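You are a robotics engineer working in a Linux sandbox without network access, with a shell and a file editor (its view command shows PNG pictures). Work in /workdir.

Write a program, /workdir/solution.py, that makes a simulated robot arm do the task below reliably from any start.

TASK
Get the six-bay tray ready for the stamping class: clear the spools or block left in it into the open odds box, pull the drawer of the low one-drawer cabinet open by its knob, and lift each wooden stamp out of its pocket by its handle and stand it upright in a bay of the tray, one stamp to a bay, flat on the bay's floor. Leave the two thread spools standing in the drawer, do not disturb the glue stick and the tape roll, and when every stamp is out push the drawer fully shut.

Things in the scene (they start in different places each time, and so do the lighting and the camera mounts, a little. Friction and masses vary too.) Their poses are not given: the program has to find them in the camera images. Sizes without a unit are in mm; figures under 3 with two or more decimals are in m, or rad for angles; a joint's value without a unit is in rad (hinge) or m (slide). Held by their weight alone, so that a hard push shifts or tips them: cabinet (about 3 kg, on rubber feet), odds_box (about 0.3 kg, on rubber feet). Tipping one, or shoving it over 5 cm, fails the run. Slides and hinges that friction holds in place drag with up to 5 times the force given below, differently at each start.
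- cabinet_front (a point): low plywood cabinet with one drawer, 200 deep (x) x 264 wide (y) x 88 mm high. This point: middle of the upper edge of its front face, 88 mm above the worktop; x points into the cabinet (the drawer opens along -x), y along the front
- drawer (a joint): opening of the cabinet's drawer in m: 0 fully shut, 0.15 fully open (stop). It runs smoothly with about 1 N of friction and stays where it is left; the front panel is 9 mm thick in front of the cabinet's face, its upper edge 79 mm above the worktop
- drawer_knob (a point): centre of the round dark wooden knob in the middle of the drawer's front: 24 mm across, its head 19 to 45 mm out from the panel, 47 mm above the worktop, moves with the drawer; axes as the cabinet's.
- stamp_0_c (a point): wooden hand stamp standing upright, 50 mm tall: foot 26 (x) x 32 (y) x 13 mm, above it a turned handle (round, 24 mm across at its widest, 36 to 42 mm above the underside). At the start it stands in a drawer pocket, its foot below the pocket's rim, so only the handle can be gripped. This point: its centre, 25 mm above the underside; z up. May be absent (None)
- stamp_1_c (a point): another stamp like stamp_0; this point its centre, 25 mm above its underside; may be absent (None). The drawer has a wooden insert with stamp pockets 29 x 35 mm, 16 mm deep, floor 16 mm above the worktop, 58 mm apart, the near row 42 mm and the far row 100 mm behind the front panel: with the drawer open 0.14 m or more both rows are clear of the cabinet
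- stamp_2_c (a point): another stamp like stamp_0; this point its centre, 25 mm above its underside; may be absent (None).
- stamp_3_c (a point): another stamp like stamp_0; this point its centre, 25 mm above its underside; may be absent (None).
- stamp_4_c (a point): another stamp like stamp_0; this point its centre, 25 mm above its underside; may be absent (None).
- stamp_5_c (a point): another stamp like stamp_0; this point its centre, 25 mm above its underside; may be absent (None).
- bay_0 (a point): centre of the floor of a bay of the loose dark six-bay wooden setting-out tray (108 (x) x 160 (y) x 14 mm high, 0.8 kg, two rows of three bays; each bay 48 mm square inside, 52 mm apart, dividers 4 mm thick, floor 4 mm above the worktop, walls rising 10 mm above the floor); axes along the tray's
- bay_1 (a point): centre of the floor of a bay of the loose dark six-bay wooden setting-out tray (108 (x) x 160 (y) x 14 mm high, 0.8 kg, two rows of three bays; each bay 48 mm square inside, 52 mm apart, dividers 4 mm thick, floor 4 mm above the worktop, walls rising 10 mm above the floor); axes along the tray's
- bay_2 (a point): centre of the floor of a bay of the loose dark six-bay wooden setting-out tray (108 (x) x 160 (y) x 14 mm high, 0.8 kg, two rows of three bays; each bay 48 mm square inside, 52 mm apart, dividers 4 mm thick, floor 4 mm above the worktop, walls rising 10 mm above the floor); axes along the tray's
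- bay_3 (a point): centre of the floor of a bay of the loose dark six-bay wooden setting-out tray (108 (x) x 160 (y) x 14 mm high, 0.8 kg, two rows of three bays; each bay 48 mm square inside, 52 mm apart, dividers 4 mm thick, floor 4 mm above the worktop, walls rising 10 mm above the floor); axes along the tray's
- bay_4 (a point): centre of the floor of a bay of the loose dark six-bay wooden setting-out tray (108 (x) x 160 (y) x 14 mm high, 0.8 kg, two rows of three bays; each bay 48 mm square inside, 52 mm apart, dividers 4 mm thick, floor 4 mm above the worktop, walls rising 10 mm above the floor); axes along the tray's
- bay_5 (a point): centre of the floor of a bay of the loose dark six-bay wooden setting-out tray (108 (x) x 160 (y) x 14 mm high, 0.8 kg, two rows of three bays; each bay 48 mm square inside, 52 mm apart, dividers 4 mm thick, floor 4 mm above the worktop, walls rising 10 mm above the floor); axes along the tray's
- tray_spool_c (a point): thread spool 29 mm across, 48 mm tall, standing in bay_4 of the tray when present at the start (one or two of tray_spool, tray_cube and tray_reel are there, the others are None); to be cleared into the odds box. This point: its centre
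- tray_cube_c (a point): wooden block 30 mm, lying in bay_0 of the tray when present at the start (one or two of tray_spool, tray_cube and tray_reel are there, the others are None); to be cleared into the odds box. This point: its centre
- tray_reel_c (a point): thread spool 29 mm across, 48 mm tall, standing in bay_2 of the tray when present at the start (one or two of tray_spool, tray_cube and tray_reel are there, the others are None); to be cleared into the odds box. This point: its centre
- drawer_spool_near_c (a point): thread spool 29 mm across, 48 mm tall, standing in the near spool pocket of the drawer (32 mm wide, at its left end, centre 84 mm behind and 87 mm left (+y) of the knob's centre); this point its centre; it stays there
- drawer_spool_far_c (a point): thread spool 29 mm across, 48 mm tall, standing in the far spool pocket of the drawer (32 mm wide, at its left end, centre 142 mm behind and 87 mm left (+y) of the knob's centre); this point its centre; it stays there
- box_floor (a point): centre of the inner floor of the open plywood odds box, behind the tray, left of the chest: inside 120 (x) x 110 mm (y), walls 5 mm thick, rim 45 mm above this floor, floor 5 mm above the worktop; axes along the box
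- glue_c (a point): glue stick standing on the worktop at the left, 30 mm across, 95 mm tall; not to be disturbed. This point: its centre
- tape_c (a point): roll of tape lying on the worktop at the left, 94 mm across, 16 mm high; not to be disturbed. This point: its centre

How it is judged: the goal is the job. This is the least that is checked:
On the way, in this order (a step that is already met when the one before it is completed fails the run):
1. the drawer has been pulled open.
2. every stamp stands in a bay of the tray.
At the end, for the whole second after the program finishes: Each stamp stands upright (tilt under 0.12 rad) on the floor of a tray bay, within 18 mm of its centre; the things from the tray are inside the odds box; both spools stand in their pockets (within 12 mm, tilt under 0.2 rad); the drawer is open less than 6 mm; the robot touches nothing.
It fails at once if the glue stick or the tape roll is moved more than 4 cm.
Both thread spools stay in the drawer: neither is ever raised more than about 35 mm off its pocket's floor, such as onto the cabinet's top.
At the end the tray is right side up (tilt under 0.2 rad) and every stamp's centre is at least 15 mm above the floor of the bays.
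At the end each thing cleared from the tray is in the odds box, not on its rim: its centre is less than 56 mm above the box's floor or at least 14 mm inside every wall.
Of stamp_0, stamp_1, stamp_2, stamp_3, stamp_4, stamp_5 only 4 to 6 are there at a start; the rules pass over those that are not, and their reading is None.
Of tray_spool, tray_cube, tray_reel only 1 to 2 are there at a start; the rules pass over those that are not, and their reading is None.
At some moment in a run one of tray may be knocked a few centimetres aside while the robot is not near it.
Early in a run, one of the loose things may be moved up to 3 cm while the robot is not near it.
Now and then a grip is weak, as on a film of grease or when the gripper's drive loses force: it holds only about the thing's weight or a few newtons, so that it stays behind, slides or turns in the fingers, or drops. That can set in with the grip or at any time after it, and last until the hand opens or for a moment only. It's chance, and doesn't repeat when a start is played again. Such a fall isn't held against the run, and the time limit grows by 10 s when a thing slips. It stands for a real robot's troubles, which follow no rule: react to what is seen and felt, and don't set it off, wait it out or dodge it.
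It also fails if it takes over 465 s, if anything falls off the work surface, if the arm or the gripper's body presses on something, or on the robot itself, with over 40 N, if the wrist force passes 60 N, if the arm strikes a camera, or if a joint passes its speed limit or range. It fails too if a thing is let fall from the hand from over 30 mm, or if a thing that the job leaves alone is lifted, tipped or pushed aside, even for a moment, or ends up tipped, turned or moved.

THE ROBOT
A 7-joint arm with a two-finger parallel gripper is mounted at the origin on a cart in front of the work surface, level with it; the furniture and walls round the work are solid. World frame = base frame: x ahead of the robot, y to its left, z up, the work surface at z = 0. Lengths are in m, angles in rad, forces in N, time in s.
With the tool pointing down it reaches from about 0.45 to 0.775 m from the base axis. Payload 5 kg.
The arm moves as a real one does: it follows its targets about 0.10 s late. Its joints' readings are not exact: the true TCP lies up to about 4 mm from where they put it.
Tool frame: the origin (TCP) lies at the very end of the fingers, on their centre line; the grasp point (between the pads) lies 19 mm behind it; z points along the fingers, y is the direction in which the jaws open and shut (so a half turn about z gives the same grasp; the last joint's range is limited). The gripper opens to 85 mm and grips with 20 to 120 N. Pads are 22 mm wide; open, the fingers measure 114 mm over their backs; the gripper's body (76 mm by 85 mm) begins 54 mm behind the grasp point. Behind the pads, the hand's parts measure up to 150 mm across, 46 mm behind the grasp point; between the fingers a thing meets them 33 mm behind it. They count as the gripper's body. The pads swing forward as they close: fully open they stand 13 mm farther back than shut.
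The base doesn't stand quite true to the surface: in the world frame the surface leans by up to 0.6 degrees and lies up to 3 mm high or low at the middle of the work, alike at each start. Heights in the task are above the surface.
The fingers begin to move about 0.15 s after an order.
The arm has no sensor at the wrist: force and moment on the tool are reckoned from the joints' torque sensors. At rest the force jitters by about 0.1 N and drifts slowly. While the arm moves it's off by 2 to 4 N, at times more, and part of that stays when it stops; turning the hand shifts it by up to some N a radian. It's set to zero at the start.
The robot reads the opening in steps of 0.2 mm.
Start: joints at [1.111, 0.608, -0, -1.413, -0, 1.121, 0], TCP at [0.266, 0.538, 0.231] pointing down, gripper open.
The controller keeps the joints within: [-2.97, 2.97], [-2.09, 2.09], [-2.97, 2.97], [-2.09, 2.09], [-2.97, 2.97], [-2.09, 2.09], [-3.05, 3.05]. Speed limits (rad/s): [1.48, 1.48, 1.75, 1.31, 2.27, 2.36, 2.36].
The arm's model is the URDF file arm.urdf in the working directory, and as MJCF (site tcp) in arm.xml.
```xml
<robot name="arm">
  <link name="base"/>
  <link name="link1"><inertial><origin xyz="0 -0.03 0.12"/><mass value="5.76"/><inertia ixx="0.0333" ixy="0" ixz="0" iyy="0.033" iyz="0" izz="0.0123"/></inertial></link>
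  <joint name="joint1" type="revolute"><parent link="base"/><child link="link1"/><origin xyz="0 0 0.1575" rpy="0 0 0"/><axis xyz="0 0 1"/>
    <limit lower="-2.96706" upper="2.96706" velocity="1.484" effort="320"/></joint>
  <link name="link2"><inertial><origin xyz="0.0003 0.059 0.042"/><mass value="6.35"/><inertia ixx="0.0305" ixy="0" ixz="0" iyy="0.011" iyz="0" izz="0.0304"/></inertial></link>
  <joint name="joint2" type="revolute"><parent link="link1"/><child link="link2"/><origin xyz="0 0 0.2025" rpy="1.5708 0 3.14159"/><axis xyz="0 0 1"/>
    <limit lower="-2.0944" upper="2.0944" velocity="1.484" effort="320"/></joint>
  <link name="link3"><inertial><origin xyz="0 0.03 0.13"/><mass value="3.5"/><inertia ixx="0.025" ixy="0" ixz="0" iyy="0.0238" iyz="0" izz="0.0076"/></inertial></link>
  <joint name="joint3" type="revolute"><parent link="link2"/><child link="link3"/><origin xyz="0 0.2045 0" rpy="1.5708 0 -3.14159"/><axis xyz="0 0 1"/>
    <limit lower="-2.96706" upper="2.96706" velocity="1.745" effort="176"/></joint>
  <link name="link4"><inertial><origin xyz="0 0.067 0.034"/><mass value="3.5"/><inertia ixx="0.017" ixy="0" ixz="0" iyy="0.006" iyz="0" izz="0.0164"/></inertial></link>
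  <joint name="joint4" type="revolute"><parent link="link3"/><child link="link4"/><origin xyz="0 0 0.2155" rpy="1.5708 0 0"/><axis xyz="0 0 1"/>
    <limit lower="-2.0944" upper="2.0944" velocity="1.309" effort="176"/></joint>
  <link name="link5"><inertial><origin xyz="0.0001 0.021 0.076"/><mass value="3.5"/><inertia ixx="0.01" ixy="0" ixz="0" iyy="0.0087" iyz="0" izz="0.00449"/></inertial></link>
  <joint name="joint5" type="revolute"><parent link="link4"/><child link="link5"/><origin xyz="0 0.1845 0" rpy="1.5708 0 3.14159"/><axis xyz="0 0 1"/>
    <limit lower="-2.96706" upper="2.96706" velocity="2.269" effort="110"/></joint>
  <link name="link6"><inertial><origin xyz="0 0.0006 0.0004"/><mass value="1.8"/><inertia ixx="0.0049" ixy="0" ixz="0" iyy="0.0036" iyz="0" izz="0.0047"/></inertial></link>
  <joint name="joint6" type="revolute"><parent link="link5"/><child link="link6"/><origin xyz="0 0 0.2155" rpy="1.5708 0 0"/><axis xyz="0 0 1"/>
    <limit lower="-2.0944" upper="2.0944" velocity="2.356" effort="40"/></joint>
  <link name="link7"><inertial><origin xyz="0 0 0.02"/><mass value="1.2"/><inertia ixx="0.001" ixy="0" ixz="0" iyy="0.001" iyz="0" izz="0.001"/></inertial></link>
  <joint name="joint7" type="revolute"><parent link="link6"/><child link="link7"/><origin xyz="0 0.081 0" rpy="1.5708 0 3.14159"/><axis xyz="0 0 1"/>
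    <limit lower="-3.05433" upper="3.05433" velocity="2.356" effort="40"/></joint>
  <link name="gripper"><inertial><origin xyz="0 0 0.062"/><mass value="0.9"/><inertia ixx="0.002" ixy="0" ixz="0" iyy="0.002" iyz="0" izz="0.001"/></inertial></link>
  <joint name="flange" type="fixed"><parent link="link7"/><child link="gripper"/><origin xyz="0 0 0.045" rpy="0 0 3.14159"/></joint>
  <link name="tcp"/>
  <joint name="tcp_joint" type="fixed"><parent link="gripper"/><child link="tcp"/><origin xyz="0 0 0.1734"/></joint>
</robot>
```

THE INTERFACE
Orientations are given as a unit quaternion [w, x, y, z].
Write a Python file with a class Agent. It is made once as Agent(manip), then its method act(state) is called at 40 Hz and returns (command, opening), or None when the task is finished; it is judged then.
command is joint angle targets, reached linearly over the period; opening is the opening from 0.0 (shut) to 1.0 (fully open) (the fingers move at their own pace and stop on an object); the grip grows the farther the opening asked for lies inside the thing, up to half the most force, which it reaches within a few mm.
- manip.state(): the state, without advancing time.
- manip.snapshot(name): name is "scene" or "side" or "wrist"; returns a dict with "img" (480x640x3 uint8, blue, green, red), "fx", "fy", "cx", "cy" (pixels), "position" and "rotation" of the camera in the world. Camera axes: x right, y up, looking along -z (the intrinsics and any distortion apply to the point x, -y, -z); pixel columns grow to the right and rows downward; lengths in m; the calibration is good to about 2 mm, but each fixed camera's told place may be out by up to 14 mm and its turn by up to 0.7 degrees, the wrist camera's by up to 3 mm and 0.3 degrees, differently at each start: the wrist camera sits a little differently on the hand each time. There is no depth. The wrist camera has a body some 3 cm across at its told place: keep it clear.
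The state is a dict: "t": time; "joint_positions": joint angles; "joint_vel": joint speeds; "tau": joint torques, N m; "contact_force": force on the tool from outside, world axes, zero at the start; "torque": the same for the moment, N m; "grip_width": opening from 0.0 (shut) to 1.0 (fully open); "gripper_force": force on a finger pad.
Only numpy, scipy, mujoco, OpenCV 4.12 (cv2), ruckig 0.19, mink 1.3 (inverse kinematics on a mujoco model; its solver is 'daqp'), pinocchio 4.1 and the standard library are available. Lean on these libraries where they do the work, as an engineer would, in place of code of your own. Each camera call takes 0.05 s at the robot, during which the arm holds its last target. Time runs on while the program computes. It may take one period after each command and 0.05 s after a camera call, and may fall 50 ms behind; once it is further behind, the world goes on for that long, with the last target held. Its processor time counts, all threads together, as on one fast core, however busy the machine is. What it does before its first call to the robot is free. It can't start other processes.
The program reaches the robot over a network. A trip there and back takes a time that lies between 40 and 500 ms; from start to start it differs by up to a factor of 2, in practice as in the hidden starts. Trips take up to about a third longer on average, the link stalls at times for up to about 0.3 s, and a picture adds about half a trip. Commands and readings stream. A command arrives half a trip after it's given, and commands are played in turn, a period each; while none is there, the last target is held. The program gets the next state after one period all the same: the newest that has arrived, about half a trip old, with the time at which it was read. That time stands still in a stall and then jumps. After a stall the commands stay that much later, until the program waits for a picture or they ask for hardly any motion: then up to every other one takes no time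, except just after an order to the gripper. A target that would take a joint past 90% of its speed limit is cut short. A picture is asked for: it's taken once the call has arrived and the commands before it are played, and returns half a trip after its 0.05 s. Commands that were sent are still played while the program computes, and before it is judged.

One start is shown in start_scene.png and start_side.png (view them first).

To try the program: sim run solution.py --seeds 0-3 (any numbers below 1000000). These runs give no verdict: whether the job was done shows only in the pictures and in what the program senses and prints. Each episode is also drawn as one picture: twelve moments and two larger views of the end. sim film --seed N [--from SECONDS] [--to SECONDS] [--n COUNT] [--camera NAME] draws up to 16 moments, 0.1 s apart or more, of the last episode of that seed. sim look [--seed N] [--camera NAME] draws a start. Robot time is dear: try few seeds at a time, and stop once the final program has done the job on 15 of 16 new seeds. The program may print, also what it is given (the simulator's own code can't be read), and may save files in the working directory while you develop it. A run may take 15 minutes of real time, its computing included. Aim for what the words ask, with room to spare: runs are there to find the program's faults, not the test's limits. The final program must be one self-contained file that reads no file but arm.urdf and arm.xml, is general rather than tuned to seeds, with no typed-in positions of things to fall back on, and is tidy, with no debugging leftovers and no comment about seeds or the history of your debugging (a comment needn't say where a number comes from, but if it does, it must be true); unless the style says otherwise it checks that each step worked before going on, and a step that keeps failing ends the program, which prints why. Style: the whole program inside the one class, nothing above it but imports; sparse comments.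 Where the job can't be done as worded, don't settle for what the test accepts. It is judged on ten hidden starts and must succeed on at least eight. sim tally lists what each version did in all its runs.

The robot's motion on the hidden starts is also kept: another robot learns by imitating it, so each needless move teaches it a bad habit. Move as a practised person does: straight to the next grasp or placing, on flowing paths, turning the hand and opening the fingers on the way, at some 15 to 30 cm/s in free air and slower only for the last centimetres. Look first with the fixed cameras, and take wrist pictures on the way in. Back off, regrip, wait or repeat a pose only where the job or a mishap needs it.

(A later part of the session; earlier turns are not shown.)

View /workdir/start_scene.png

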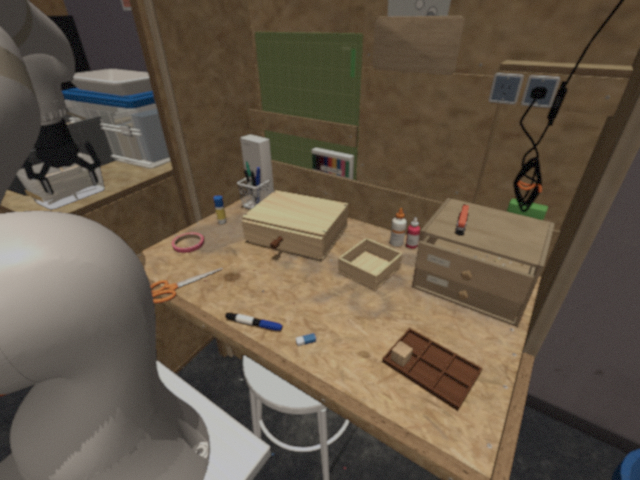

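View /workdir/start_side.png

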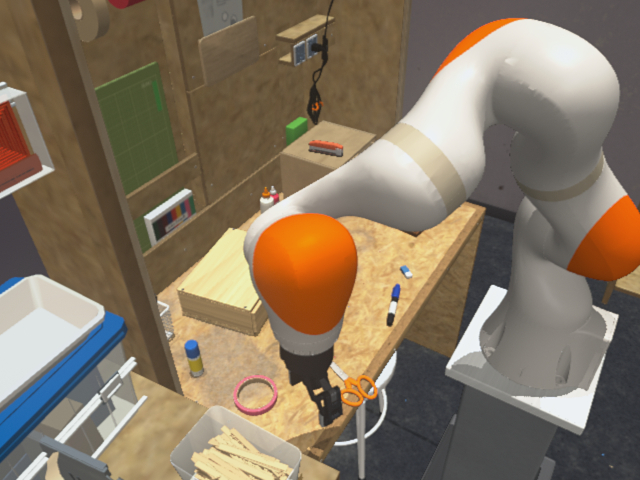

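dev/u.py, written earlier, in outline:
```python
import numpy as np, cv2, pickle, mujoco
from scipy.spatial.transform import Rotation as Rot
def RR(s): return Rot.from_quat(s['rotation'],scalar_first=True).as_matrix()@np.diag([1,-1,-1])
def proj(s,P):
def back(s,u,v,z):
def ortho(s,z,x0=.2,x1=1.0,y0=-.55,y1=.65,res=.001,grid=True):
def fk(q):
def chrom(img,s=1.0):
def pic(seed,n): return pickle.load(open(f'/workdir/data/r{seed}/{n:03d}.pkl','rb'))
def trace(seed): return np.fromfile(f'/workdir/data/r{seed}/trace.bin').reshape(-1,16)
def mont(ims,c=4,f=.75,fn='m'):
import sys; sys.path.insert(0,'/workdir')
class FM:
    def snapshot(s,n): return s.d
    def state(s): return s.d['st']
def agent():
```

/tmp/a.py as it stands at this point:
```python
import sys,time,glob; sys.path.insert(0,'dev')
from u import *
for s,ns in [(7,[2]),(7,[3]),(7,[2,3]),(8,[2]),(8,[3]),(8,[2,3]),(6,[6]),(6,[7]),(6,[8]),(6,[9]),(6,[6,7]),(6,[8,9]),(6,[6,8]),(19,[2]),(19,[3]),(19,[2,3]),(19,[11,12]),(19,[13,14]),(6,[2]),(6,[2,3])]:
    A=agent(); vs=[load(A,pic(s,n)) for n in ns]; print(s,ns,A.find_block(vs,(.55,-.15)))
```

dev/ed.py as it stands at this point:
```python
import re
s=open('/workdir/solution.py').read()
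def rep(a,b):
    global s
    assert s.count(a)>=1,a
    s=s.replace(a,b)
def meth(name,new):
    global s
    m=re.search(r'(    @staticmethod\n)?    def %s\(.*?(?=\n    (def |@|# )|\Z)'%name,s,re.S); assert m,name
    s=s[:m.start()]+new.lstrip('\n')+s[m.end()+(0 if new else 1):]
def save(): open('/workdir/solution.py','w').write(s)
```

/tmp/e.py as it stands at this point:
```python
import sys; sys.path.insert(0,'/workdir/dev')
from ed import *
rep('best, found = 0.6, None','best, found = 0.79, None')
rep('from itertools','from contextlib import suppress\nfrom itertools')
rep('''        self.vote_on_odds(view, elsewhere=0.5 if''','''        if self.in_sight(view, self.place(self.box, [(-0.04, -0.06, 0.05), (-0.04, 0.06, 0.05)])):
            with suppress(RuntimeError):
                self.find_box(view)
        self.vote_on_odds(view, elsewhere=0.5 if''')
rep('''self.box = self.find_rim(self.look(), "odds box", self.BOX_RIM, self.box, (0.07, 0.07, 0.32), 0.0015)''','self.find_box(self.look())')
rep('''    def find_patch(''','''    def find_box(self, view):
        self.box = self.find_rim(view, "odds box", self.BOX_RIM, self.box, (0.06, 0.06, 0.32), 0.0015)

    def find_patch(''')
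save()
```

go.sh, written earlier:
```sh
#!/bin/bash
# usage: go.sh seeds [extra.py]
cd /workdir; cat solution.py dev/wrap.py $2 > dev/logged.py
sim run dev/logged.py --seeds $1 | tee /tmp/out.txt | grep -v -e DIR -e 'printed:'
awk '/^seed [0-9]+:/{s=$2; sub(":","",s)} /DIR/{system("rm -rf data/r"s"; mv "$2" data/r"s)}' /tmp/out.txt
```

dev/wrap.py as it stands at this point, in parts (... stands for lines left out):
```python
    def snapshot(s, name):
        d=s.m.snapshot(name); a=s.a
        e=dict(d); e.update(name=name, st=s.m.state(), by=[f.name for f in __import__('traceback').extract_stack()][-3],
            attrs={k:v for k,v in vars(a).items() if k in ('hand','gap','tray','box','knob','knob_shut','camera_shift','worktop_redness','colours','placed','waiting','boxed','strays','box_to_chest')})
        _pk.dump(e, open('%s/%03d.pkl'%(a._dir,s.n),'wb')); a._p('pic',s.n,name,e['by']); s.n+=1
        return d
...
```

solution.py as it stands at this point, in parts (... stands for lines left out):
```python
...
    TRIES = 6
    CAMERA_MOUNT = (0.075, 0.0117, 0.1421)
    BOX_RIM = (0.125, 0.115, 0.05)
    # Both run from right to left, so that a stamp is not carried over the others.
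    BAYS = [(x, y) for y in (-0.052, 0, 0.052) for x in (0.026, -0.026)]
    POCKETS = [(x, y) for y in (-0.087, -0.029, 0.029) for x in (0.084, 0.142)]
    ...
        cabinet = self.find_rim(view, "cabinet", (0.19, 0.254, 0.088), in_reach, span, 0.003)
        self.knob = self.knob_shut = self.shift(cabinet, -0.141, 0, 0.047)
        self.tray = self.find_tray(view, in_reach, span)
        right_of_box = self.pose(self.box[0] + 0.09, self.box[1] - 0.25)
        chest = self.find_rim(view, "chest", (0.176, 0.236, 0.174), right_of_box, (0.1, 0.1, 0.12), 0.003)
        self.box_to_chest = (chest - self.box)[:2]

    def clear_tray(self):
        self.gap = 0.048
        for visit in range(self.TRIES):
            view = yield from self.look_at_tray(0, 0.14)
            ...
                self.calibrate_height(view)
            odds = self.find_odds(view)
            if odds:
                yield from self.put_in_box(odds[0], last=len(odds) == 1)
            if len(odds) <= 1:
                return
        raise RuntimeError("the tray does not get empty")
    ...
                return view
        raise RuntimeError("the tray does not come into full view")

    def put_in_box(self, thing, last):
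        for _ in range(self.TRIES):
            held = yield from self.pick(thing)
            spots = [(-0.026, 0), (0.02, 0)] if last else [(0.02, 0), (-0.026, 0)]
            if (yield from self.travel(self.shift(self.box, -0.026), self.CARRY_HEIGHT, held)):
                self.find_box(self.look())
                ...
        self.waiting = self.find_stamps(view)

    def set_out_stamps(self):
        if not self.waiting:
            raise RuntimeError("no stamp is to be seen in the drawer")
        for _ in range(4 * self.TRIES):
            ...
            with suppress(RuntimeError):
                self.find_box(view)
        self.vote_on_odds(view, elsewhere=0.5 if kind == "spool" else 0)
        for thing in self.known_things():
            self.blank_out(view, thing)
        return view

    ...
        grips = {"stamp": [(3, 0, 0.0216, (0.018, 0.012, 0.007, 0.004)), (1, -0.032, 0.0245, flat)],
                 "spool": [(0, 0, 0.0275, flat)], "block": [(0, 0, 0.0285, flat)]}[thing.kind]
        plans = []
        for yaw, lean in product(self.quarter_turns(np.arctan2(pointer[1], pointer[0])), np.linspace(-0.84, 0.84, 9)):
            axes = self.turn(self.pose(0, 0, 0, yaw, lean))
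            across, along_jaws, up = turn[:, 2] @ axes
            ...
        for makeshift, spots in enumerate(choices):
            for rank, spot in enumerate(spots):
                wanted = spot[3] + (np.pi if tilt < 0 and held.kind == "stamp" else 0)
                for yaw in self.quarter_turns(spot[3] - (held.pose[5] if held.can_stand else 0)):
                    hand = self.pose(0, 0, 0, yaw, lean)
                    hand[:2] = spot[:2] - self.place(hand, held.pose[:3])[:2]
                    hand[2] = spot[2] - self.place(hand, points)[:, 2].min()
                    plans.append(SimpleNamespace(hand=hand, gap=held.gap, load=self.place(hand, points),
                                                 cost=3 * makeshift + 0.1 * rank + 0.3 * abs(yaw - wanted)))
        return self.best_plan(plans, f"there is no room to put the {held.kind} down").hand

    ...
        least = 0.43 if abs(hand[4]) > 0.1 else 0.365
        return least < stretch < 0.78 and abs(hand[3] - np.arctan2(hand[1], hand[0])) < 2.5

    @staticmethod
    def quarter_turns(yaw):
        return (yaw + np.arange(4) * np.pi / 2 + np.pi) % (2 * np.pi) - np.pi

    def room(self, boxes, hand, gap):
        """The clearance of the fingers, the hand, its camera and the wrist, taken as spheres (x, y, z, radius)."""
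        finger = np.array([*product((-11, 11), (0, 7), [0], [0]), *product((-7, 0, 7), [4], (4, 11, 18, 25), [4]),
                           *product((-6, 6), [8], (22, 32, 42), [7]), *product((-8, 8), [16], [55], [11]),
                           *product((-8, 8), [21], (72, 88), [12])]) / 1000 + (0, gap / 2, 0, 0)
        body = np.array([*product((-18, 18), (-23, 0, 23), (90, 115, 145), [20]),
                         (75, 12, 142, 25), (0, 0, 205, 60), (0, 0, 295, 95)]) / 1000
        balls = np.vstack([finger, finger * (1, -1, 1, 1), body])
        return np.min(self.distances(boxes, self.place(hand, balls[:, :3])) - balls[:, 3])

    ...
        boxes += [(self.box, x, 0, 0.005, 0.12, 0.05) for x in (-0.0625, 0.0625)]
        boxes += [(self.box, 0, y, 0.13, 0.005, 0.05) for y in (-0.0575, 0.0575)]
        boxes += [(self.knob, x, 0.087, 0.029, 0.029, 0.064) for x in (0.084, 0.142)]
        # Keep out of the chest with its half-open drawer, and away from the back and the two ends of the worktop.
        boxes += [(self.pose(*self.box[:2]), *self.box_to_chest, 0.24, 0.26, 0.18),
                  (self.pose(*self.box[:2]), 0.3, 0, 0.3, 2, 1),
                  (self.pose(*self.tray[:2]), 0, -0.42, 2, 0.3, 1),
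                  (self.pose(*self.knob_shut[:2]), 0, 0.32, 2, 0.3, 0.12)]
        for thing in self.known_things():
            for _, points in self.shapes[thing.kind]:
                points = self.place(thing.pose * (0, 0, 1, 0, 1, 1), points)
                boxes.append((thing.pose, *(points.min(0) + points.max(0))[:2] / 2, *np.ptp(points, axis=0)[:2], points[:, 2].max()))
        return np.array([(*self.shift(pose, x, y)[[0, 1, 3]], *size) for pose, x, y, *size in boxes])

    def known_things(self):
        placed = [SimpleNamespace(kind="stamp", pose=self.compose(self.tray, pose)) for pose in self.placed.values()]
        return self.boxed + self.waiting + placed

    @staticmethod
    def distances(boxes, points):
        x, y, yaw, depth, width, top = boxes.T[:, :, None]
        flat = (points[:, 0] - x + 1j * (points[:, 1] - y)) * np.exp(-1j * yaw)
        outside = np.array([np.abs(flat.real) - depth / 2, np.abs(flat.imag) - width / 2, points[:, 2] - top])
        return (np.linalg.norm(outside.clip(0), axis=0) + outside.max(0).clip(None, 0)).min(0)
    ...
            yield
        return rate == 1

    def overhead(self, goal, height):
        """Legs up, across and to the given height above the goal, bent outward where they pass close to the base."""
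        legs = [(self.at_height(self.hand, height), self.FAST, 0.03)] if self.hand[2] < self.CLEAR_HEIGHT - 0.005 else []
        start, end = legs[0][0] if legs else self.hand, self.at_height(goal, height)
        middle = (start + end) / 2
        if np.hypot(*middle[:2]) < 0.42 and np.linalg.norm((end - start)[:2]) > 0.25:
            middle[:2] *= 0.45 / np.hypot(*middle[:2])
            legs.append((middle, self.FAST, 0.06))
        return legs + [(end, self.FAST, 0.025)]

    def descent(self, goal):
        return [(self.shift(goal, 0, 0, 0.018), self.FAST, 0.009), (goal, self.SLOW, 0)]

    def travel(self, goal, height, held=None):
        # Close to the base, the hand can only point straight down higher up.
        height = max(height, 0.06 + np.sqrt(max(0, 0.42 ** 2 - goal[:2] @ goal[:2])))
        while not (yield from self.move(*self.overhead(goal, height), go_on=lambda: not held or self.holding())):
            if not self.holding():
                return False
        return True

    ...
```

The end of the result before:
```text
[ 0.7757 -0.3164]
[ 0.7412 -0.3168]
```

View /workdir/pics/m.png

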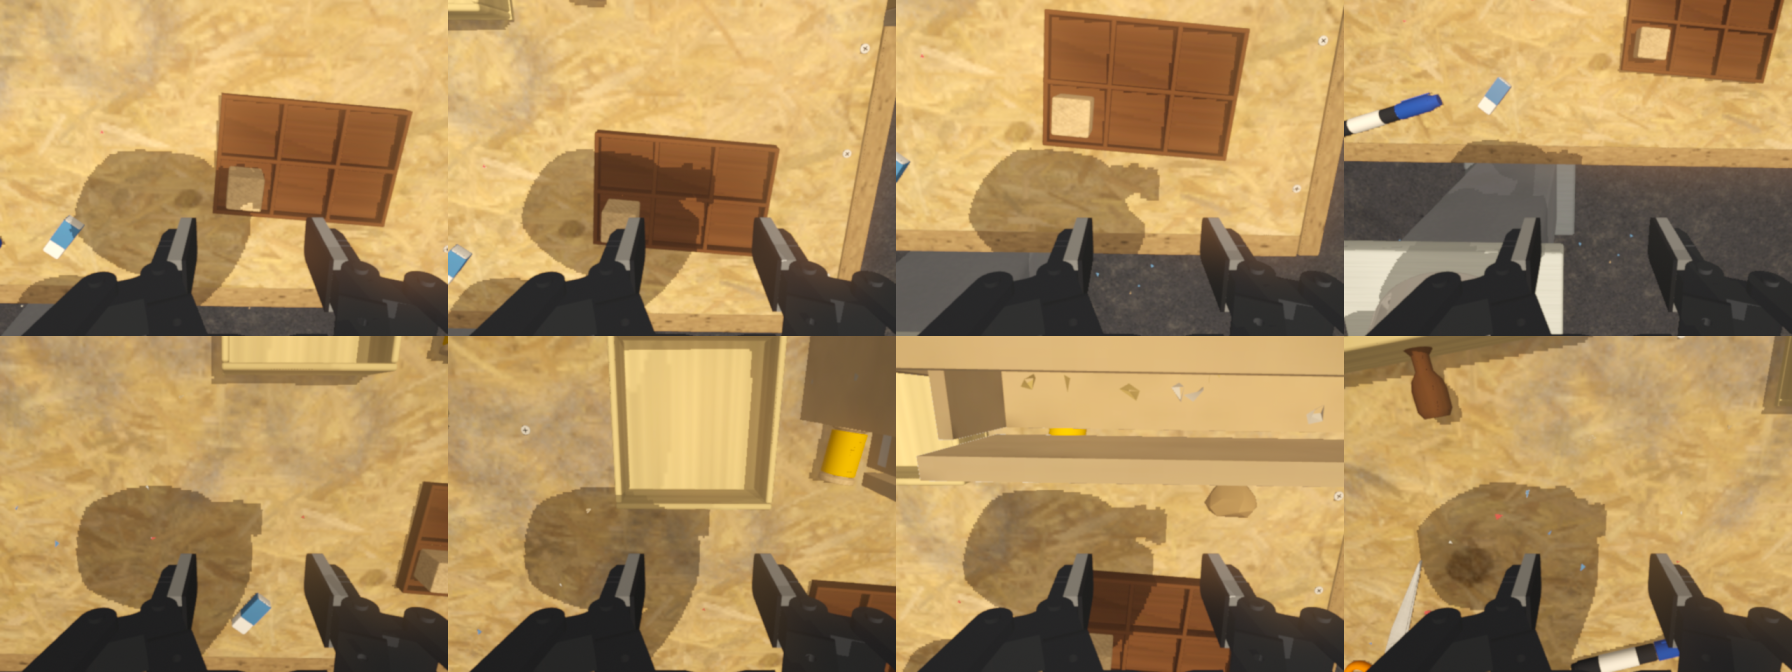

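```bash
cd /workdir; cat > /tmp/a.py <<'E'
import sys; sys.path.insert(0,'dev')
from u import *
def up(s,n,px,z):
    A=agent(); v=load(A,pic(s,n)); return A.unproject(v,[px],z)[0]
print('foot of chest',up(6,6,(518,66),0),up(6,7,(442,79),0),up(1,7,((801-448)/.7,(419-336)/.7),0),up(11,4,(421/.75,(866-720)/.75),-.004))
for z in (.14,.15,.16): print('drawer top front',z,up(1,8,((920-896)/.7,(478-336)/.7),z),up(1,8,(320,(484-336)/.7),z),'knob',up(1,8,((1231-896)/.7,(516-336)/.7),z-.035))
for z in (.07,.08,.09,.1): print('drawer lower corner',z,up(6,6,(615,143),z),up(6,7,(520,174),z))
for z in (.11,.12,.13): print('knob',z,up(6,9,(562,85),z),up(1,8,((1231-896)/.7,(516-336)/.7),z))
E
python /tmp/a.py
```

```text
Traceback (most recent call last):
  File "/tmp/a.py", line 5, in <module>
    print('foot of chest',up(6,6,(518,66),0),up(6,7,(442,79),0),up(1,7,((801-448)/.7,(419-336)/.7),0),up(11,4,(421/.75,(866-720)/.75),-.004))
                          ~~^^^^^^^^^^^^^^^^
  File "/tmp/a.py", line 4, in up
    A=agent(); v=load(A,pic(s,n)); return A.unproject(v,[px],z)[0]
                        ~~~^^^^^
  File "/workdir/dev/u.py", line 27, in pic
    def pic(seed,n): return pickle.load(open(f'/workdir/data/r{seed}/{n:03d}.pkl','rb'))
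                                        ~~~~^^^^^^^^^^^^^^^^^^^^^^^^^^^^^^^^^^^^^^^^^^^
FileNotFoundError: [Errno 2] No such file or directory: '/workdir/data/r6/006.pkl'
```

```bash
cd /workdir; cat > /tmp/a.py <<'E'
import sys,glob; sys.path.insert(0,'dev')
from u import *
def up(s,n,px,z):
    A=agent(); v=load(A,pic(s,n)); return A.unproject(v,[px],z)[0]
for z in (.14,.15,.16): print('drawer top front',z,up(1,8,((920-896)/.7,(478-336)/.7),z),up(1,8,(320,(484-336)/.7),z),'knob',up(1,8,((1231-896)/.7,(516-336)/.7),z-.035))
ims=[]
for s in (1,7,8,12,13,15,16,17):
    n=7 if s==1 else next(n for n in range(30) if pic(s,n)['by']=='put_in_box')
    A=agent(); d=pic(s,n); v=load(A,d); ims.append(cv2.circle(d['img'].copy(),tuple(A.project(v,np.array([.652,-.205,0])).astype(int)),5,(255,0,0),1))
mont(ims,4,.7)
E
python /tmp/a.py
```

View /workdir/pics/m.png

```text
drawer top front 0.14 [ 0.6133 -0.1977  0.14  ] [ 0.6107 -0.2782  0.14  ] knob [ 0.5843 -0.3361  0.105 ]
drawer top front 0.15 [ 0.6157 -0.204   0.15  ] [ 0.6133 -0.2784  0.15  ] knob [ 0.5879 -0.3328  0.115 ]
drawer top front 0.16 [ 0.618  -0.2104  0.16  ] [ 0.6159 -0.2785  0.16  ] knob [ 0.5915 -0.3294  0.125 ]
```

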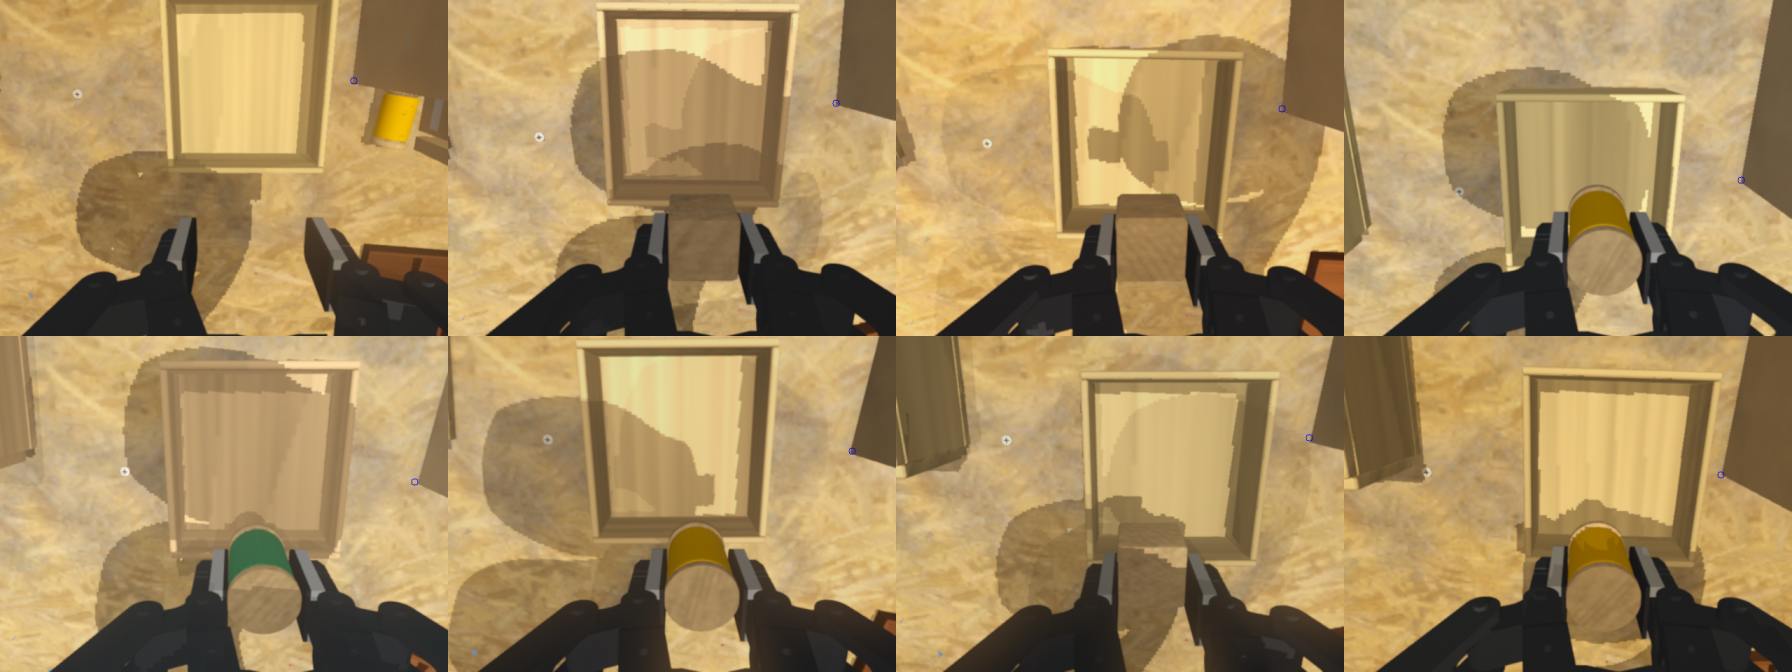

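```bash
cd /workdir; cat > /tmp/e.py <<'E'
import sys; sys.path.insert(0,'/workdir/dev')
from ed import *
import ed
a=ed.s.index('        right_of_box ='); b=ed.s.index('\n    def clear_tray')
ed.s=ed.s[:a]+ed.s[b:]
a=ed.s.index('        # Keep out of the chest'); b=ed.s.index('        for thing in self.known_things():\n            for _')
ed.s=ed.s[:a]+'''        # The glue stick and the tape roll are somewhere left of the cabinet.
        boxes.append((self.pose(*self.knob_shut[:2]), 0, 0.32, 2, 0.3, 0.12))
'''+ed.s[b:]
rep('for pose, x, y, *size in boxes])','for pose, x, y, *size in boxes] + self.FURNITURE)')
rep('''    # Both run from''','''    # Keep-out boxes (x, y, yaw, depth, width, top): the chest, its half-open drawer and knob, the back, the right end.
    FURNITURE = [(0.75, -0.33, 0, 0.2, 0.26, 0.175), (0.63, -0.33, 0, 0.04, 0.26, 0.152),
                 (0.6, -0.333, 0, 0.03, 0.03, 0.135), (0.95, 0, 0, 0.28, 2, 1), (0.5, -0.7, 0, 2, 0.26, 1)]
    # Both run from''')
rep('''(4, 11, 18, 25), [4]),
                           *product((-6, 6), [8], (22, 32, 42), [7]), *product((-8, 8), [16], [55], [11]),
                           *product((-8, 8), [21], (72, 88), [12])]) / 1000 + (0, gap / 2, 0, 0)
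        body = np.array([*product((-18, 18), (-23, 0, 23), (90, 115, 145), [20]),
''','''(4, 11, 18, 25), [4]),
                           *product((-6, 6), [8], (22, 32, 42), [7]), *product((-8, 8), [18], [57], [11])])
        finger = finger / 1000 + (0, gap / 2, 0, 0)
        body = np.array([*product((-18, 18), (-23, 0, 23), (90, 115, 145), [20]),
                         *product((-8, 8), (-60, 60), (77, 97), [13]),
''')
rep('(75, 12, 142, 25)','(75, 12, 142, 23)')
meth('overhead','''
    def overhead(self, goal, height):
        """Legs up, across and to the given height above the goal, bent round the robot's base and the furniture."""
        legs = [(self.at_height(self.hand, height), self.FAST, 0.03)] if self.hand[2] < self.CLEAR_HEIGHT - 0.005 else []
        start, end = legs[0][0] if legs else self.hand, self.at_height(goal, height)
        middle = (start + end) / 2
        if np.linalg.norm((end - start)[:2]) > 0.12:
            if np.hypot(*middle[:2]) < 0.41:
                middle[:2] *= 0.45 / np.hypot(*middle[:2])
            for _ in range(4):
                way = np.linspace([start, middle], [middle, end], 5, axis=1).reshape(-1, 6)
                room = [self.room(np.array(self.FURNITURE), hand, self.gap) for hand in way]
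                if min(room) >= min(0.02, room[0], room[-1]):
                    break
                middle[0] -= 0.02
        if not np.allclose(middle, (start + end) / 2):
            legs.append((middle, self.FAST, 0.06))
        return legs + [(end, self.FAST, 0.025)]
''')
meth('quarter_turns','''
    @staticmethod
    def turns(yaw, count):
        return (yaw + np.arange(count) * 2 * np.pi / count + np.pi) % (2 * np.pi) - np.pi
''')
rep('''        for yaw, lean in product(self.quarter_turns(np.arctan2(pointer[1], pointer[0])), np''','''        yaws = self.turns(np.arctan2(pointer[1], pointer[0]), 8 if thing.kind == "spool" else 4)
        for yaw, lean in product(yaws, np''')
rep('for yaw in self.quarter_turns(spot[3] - (held.pose[5] if held.can_stand else 0)):','for i, yaw in enumerate(self.turns(spot[3] - (held.pose[5] if held.can_stand else 0), 8)):')
rep('0.1 * rank + 0.3 * abs(yaw - wanted)','0.1 * rank + i % 2 + 0.3 * abs(yaw - wanted)')
rep('''            if odds:
''','''            self.waiting = odds[1:]
            if odds:
''')
rep('put_in_box(odds[0], last=len(odds) == 1)','put_in_box(odds[0])')
rep('            if len(odds) <= 1:','            if not self.waiting:')
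rep('def put_in_box(self, thing, last):','def put_in_box(self, thing):')
rep('[(-0.026, 0), (0.02, 0)] if last else [(0.02, 0), (-0.026, 0)]','[(0.02, 0), (-0.026, 0)] if self.waiting else [(-0.026, 0), (0.02, 0)]')
save()
E
python /tmp/e.py; sed -i "s/,'box_to_chest'//" dev/wrap.py
time dev/go.sh 20-23; for s in 20 21 22 23; do echo == $s; grep -e feel -e LOST -e check_t -e plan_put -e search data/r$s/log.txt | cut -c1-150;  grep -c pic data/r$s/log.txt; done
```

```text
seed 20: ran (85.18 s, 1.11 s of it while the program computed)
  peaks (forces smoothed over 0.04 s; joint_speed as a share of its limit): {'wrist_N': 15.47, 'joint_speed': 0.58}
    Done: 2 in the odds box, 5 stamps in the tray, drawer shut.
seed 21: ran (91.0 s, 1.19 s of it while the program computed)
  peaks (forces smoothed over 0.04 s; joint_speed as a share of its limit): {'wrist_N': 26.45, 'joint_speed': 0.59}
    Done: 2 in the odds box, 6 stamps in the tray, drawer shut.
seed 22: ran (75.0 s, 1.17 s of it while the program computed)
  peaks (forces smoothed over 0.04 s; joint_speed as a share of its limit): {'wrist_N': 19.0, 'joint_speed': 0.53}
    Done: 1 in the odds box, 6 stamps in the tray, drawer shut.
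seed 23: ran (68.34 s, 1.01 s of it while the program computed)
  peaks (forces smoothed over 0.04 s; joint_speed as a share of its limit): {'wrist_N': 18.91, 'joint_speed': 0.5}
    Done: 1 in the odds box, 4 stamps in the tray, drawer shut.
seed 20 drawn, picture: /workdir/pics/film_49_20.png
seed 21 drawn, picture: /workdir/pics/film_49_21.png
seed 22 drawn, picture: /workdir/pics/film_49_22.png
seed 23 drawn, picture: /workdir/pics/film_49_23.png
4 run
== 20
9.79 plan_put [ 0.6758 -0.1182  0.023  -0.08    0.      0.    ]
18.57 plan_put [ 0.63   -0.1146  0.022  -0.08    0.      0.    ]
32.12 check_tray (6, 0, [])
32.12 plan_put [ 0.4879 -0.3846  0.025   0.371   0.      0.    ]
33.98 feel (True, array([ 0.4879, -0.3846,  0.0249]), array([-0.6728, -1.2067,  7.1538]), 11.8)
41.17 check_tray (5, 0, [[1.0, -0.8]])
41.17 plan_put [ 0.4394 -0.4035  0.025   0.3734  0.      0.    ]
42.67 feel (True, array([ 0.4394, -0.4035,  0.025 ]), array([-0.6181,  0.8321, 10.7147]), 12.0)
47.69 travel ('LOST', 0.0, 21.6)
48.75 search namespace(kind='stamp', pose=array([0.5138, 0.1564, 0.055 , 0.058 , 0.    , 0.    ]), votes=np.float64(2258.1449340820313), area=np.int64
53.77 check_tray (4, 0, [[0.7, -1.8], [-1.5, -0.8]])
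53.77 plan_put [ 0.4688 -0.3367  0.025   0.3741  0.      0.    ]
55.67 feel (True, array([ 0.4688, -0.3367,  0.0249]), array([-0.8289, -1.1502, 10.728 ]), 11.9)
62.71 check_tray (3, 0, [[1.1, -1.6], [-1.2, -0.9], [-0.9, -0.6]])
62.71 plan_put [ 0.4202 -0.3557  0.025   0.371   0.      0.    ]
64.28 feel (True, array([ 0.4202, -0.3557,  0.025 ]), array([0.131 , 1.1318, 7.2089]), 11.9)
71.73 check_tray (2, 0, [[1.0, -2.0], [-1.0, -1.1], [-0.9, -2.1], [-1.8, -1.1]])
71.73 plan_put [ 0.4492 -0.2887  0.025   0.3742  0.      0.    ]
73.61 feel (True, array([ 0.4492, -0.2887,  0.0248]), array([-2.4764, -0.6515,  7.8166]), 11.8)
75.58 check_tray (1, 0, [[0.9, -2.0], [-0.9, -1.1], [-0.9, -1.8], [-2.1, -0.8], [-0.7, -0.4]])
82.26 feel (True, array([0.5494, 0.1866, 0.032 ]), array([-8.7888,  6.4787,  2.083 ]), 3.7)
16
== 21
8.94 plan_put [ 0.6868 -0.0817  0.023   0.04    0.      0.    ]
17.64 plan_put [ 0.6409 -0.0835  0.022   0.04    0.      0.    ]
31.41 check_tray (6, 0, [])
31.41 plan_put [ 0.4638 -0.3138  0.025  -0.3283  0.      0.    ]
33.31 feel (True, array([ 0.4638, -0.3138,  0.0249]), array([-0.7591,  1.2931,  4.9962]), 11.8)
40.11 check_tray (5, 0, [[2.6, -3.3]])
40.11 plan_put [ 0.3777 -0.3491  0.025  -0.3062  0.      0.    ]
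42.12 feel (True, array([ 0.3777, -0.3491,  0.025 ]), array([-2.7389,  2.6624, 17.9612]), 12.2)
49.53 check_tray (4, 0, [[2.5, -3.2], [-1.6, -0.6]])
49.53 plan_put [ 0.4436 -0.3156  0.025  -0.3059  0.      0.    ]
51.70 feel (True, array([ 0.4436, -0.3156,  0.0249]), array([-2.4255,  0.6184, 12.1041]), 12.0)
59.06 check_tray (3, 0, [[2.9, -3.1], [-1.3, -0.6], [0.9, -0.6]])
59.06 plan_put [ 0.3938 -0.2998  0.025  -0.3082  0.      0.    ]
60.61 feel (True, array([ 0.3938, -0.2998,  0.025 ]), array([-0.2097,  1.7237,  9.6481]), 12.0)
68.17 check_tray (2, 0, [[2.7, -4.5], [-1.3, -1.6], [0.8, -1.8], [-1.5, -0.9]])
68.17 plan_put [ 0.4586 -0.2654  0.025  -0.3059  0.      0.    ]
70.19 feel (True, array([ 0.4586, -0.2654,  0.0249]), array([-1.0905, -0.1306,  6.8648]), 11.8)
77.52 check_tray (1, 0, [[2.5, -4.2], [-1.5, -1.3], [0.6, -1.7], [-1.7, -0.8], [-0.7, -0.4]])
77.52 plan_put [ 0.4093 -0.2499  0.025  -0.3079  0.      0.    ]
79.11 feel (True, array([ 0.4093, -0.2499,  0.025 ]), array([-3.9668, -1.7103, 25.4227]), 12.3)
80.68 check_tray (0, 0, [[2.6, -4.1], [-1.4, -1.5], [0.6, -1.7], [-1.6, -1.0], [-0.6, -0.4], [-1.7, -0.1]])
87.95 feel (True, array([0.5844, 0.2172, 0.032 ]), array([-7.9661,  5.076 ,  2.9552]), 3.5)
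16
== 22
8.97 plan_put [ 0.6294 -0.0947  0.023  -0.16    0.      0.    ]
22.35 check_tray (6, 0, [])
22.35 plan_put [ 0.4867 -0.2982  0.025   0.2553  0.      0.    ]
24.35 feel (True, array([ 0.4867, -0.2982,  0.0248]), array([-0.5754,  0.1279,  7.5419]), 11.8)
30.61 check_tray (5, 0, [[1.2, -1.1]])
30.61 plan_put [ 0.4362 -0.3112  0.025   0.2546  0.      0.    ]
32.09 feel (True, array([ 0.4362, -0.3112,  0.025 ]), array([-2.9588, -0.1847, 10.1455]), 11.9)
38.55 check_tray (4, 0, [[1.1, -1.9], [-0.7, -1.0]])
38.55 plan_put [ 0.4732 -0.2481  0.025   0.2555  0.      0.    ]
40.42 feel (True, array([ 0.4732, -0.2481,  0.025 ]), array([-0.0086, -0.4666,  4.15  ]), 11.7)
46.92 check_tray (3, 0, [[1.0, -2.0], [-0.7, -1.0], [0.3, -1.1]])
46.92 plan_put [ 0.423  -0.2612  0.025   0.2557  0.      0.    ]
48.40 feel (True, array([ 0.423 , -0.2612,  0.025 ]), array([-1.0351,  1.2158,  8.2805]), 11.9)
54.95 check_tray (2, 0, [[1.2, -2.1], [-0.4, -1.2], [0.5, -1.6], [-1.2, -0.6]])
54.95 plan_put [ 0.4597 -0.1983  0.025   0.2554  0.      0.    ]
56.92 feel (True, array([ 0.4597, -0.1983,  0.0247]), array([-1.8224,  0.3784,  5.8215]), 11.7)
63.33 check_tray (1, 0, [[1.1, -2.1], [-0.4, -1.2], [0.6, -1.6], [-1.1, -0.6], [0.2, -0.9]])
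63.33 plan_put [ 0.4093 -0.2114  0.025   0.2569  0.      0.    ]
64.88 feel (True, array([ 0.4093, -0.2114,  0.0249]), array([-1.2236,  0.4989,  8.7798]), 11.9)
66.46 check_tray (0, 0, [[1.0, -2.2], [-0.7, -1.2], [0.4, -1.8], [-1.1, -0.6], [-0.0, -1.0], [-2.0, -0.1]])
72.15 feel (True, array([0.5563, 0.1571, 0.032 ]), array([-11.8072,   3.4323,   2.8662]), 5.6)
14
== 23
9.22 plan_put [ 0.6308 -0.091   0.023  -0.08    0.      0.    ]
22.89 check_tray (6, 0, [])
22.89 plan_put [ 0.4691 -0.3258  0.025  -0.2459  0.      0.    ]
24.75 feel (True, array([ 0.4691, -0.3258,  0.025 ]), array([ 0.7204, -0.7137,  5.9146]), 11.8)
29.61 travel ('LOST', 0.0, 21.6)
30.91 search namespace(kind='stamp', pose=array([ 0.5391,  0.1922,  0.055 , -0.04  ,  0.    ,  0.    ]), votes=np.float64(2433.4640686035154), area=np
35.96 check_tray (5, 0, [[1.6, -1.0]])
35.96 plan_put [ 0.4184 -0.313   0.025  -0.2454  0.      0.    ]
37.45 feel (True, array([ 0.4184, -0.313 ,  0.025 ]), array([0.3417, 2.0284, 6.7031]), 11.8)
46.33 check_tray (4, 0, [[6.1, -0.2], [10.0, 3.0]])
46.33 plan_put [ 0.434  -0.2761  0.025  -0.2229  0.      0.    ]
48.24 feel (True, array([ 0.434 , -0.2761,  0.0249]), array([ 0.0506, -1.2403,  4.324 ]), 11.8)
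55.75 check_tray (3, 0, [[6.1, -0.4], [10.0, 2.8], [-0.4, -0.9]])
55.75 plan_put [ 0.3833 -0.2644  0.025  -0.2224  0.      0.    ]
57.23 feel (True, array([ 0.3833, -0.2644,  0.025 ]), array([-0.0252,  0.0821,  6.2239]), 11.9)
59.01 check_tray (2, 0, [[5.9, -0.4], [10.0, 2.5], [-0.6, -1.8], [-2.0, -0.3]])
65.41 feel (True, array([0.5782, 0.2195, 0.032 ]), array([-7.8588,  3.8924,  1.932 ]), 2.8)
14

real	4m5.961s
user	0m0.069s
sys	0m0.060s
```

View /workdir/pics/film_49_21.png

```bash
cd /workdir; cat > /tmp/a.py <<'E'
import sys; sys.path.insert(0,'dev')
from u import *
T=trace(21); v=np.linalg.norm(np.diff(T[:,1:4],axis=0),axis=1)*40
im=np.full((900,1800,3),255,np.uint8)
for k,(a,b) in enumerate([(0,1500),(len(v)-1000,len(v))]):
    x=np.arange(b-a)*1800/(b-a)
    for y,c in ((v[a:b]*1200,(0,0,255)),(T[a:b,3]*1500,(255,0,0)),(T[a:b,7]*1500,(0,150,0))): cv2.polylines(im,[np.c_[x,440+450*k-y].astype(np.int32)],False,c)
cv2.imwrite('pics/m.png',im)
for s,t in ((20,47.69),(23,29.61)):
  T=trace(s)
  for r in T[(T[:,0]>t-1.6)&(T[:,0]<t+.1)][::3]: print('%.2f'%r[0],r[1:4],r[8:11],(r[14]*1000).round(1),r[15].round(2))
E
python /tmp/a.py
```

View /workdir/pics/m.png

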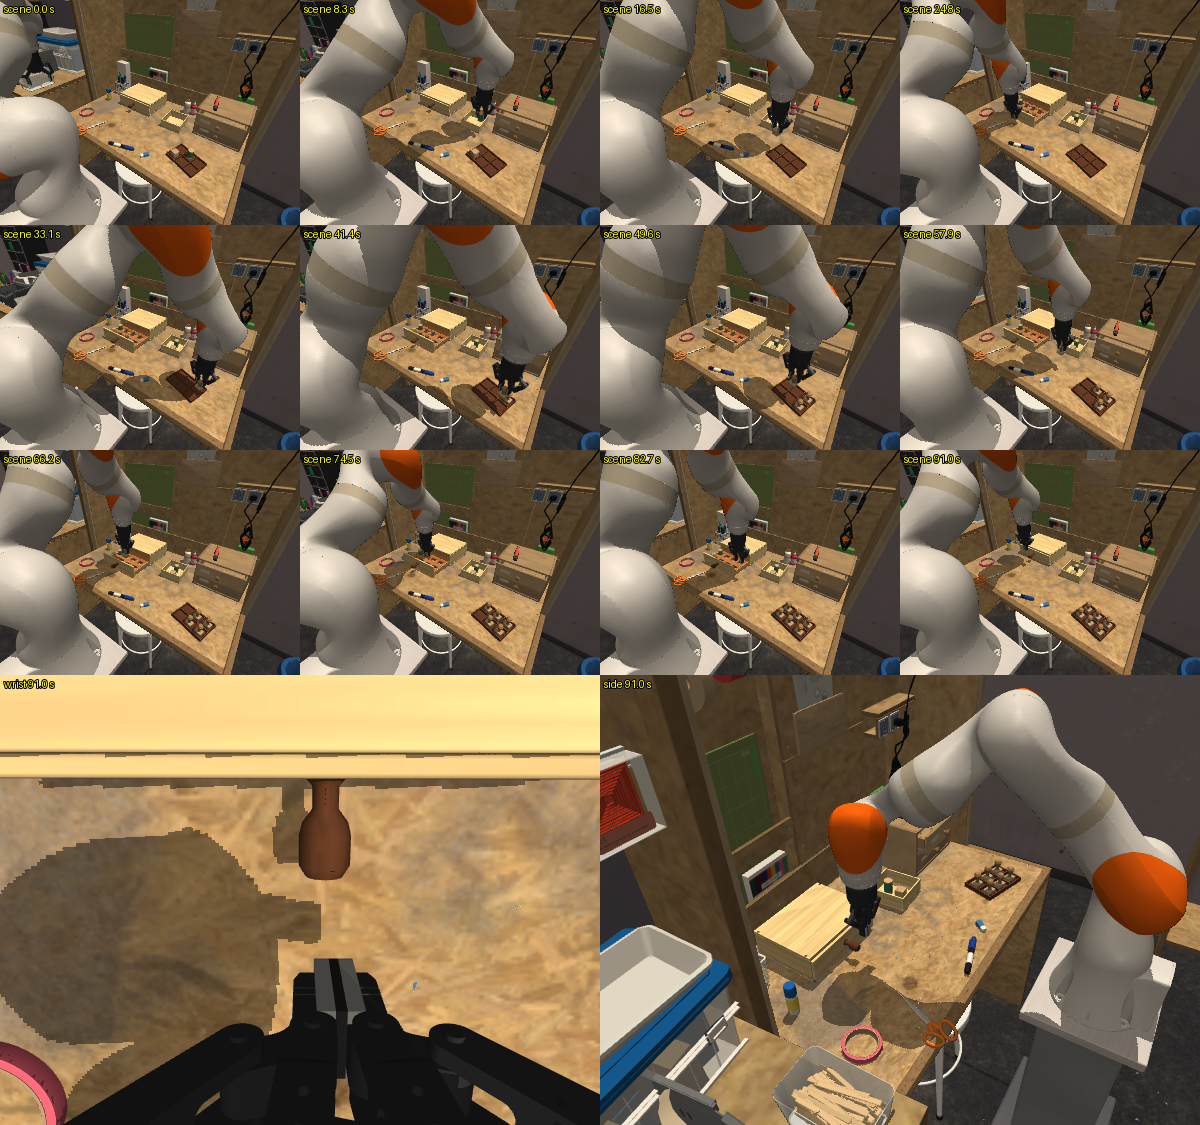

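```text
46.09 [0.5124 0.1561 0.0475] [0.5123 0.1544 0.0945] 41.9 0.0
46.17 [0.5124 0.1561 0.0417] [0.5125 0.1558 0.0842] 41.9 0.0
46.24 [0.5124 0.1561 0.0378] [0.5125 0.156  0.0729] 41.9 0.0
46.32 [0.5124 0.1561 0.037 ] [0.5123 0.156  0.0633] 41.9 0.0
46.37 [0.5124 0.1561 0.037 ] [0.5123 0.156  0.0586] 41.9 0.0
46.44 [0.5124 0.1561 0.037 ] [0.5124 0.156  0.0528] 41.9 0.0
46.53 [0.5124 0.1561 0.037 ] [0.5124 0.1561 0.0458] 41.9 0.0
46.62 [0.5124 0.1561 0.037 ] [0.5123 0.156  0.0404] 41.9 0.0
46.67 [0.5124 0.1561 0.037 ] [0.5123 0.156  0.0382] 41.9 0.0
46.75 [0.5124 0.1561 0.0375] [0.5123 0.156  0.0372] 41.9 0.0
46.81 [0.5124 0.1561 0.0409] [0.5124 0.156  0.0371] 40.6 0.0
46.88 [0.5124 0.1561 0.0492] [0.5124 0.1561 0.037 ] 30.0 0.0
46.99 [0.5124 0.1561 0.0624] [0.5124 0.1561 0.0371] 22.2 26.13
47.03 [0.5124 0.1561 0.0786] [0.5124 0.1561 0.0371] 22.2 26.17
47.11 [0.5124 0.1561 0.0947] [0.5124 0.1561 0.0372] 22.2 26.0
47.21 [0.5123 0.1556 0.1078] [0.5122 0.156  0.0396] 23.3 5.74
47.28 [0.5117 0.1522 0.1161] [0.5122 0.156  0.0457] 24.0 1.52
47.37 [0.5102 0.1441 0.1195] [0.5122 0.156  0.0579] 24.0 0.0
47.43 [0.5082 0.1325 0.12  ] [0.5123 0.156  0.071 ] 21.6 0.0
47.50 [0.5064 0.1227 0.12  ] [0.5125 0.1561 0.085 ] 21.6 0.0
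47.56 [0.5054 0.1172 0.12  ] [0.5126 0.1559 0.0966] 21.6 0.0
47.63 [0.5053 0.1165 0.12  ] [0.5124 0.1547 0.1085] 21.6 0.0
47.74 [0.5049 0.1165 0.1202] [0.5109 0.1468 0.1176] 21.6 0.0
28.02 [0.538  0.1924 0.0387] [0.5379 0.1909 0.0959] 41.9 0.0
28.19 [0.538  0.1924 0.0371] [0.538  0.1924 0.0729] 41.9 0.0
28.27 [0.538  0.1924 0.037 ] [0.5379 0.1924 0.0633] 41.9 0.0
28.32 [0.538  0.1924 0.037 ] [0.5379 0.1924 0.0586] 41.9 0.0
28.39 [0.538  0.1924 0.037 ] [0.5379 0.1924 0.0528] 41.9 0.0
28.49 [0.538  0.1924 0.037 ] [0.538  0.1924 0.0452] 41.9 0.0
28.56 [0.538  0.1924 0.037 ] [0.5379 0.1924 0.0408] 41.9 0.0
28.62 [0.538  0.1924 0.0371] [0.5379 0.1923 0.0384] 41.9 0.0
28.73 [0.538  0.1924 0.0393] [0.5379 0.1924 0.0371] 41.9 0.0
28.80 [0.538  0.1924 0.0459] [0.5379 0.1924 0.037 ] 35.0 0.0
28.88 [0.538  0.1924 0.0576] [0.538  0.1924 0.037 ] 23.8 2.35
28.95 [0.538  0.1924 0.073 ] [0.538  0.1924 0.0371] 22.2 26.13
29.02 [0.538  0.1924 0.0895] [0.538  0.1924 0.0371] 22.2 26.11
29.05 [0.5379 0.1922 0.104 ] [0.538  0.1924 0.0372] 22.2 26.0
29.11 [0.5374 0.1902 0.1139] [0.5379 0.1923 0.038 ] 22.2 26.04
29.24 [0.5359 0.1837 0.1189] [0.5378 0.1923 0.0477] 23.5 3.99
29.30 [0.5333 0.1724 0.12  ] [0.5378 0.1923 0.0565] 23.5 0.4
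29.38 [0.5303 0.1598 0.12  ] [0.5379 0.1924 0.071 ] 21.6 0.0
29.48 [0.5281 0.1506 0.12  ] [0.5381 0.1924 0.0918] 21.6 0.0
29.54 [0.5272 0.1467 0.12  ] [0.5381 0.1919 0.1036] 21.6 0.0
29.61 [0.5272 0.1467 0.12  ] [0.5376 0.19   0.1119] 21.6 0.0
29.69 [0.5262 0.1467 0.1205] [0.5359 0.1831 0.1177] 21.6 0.0
```

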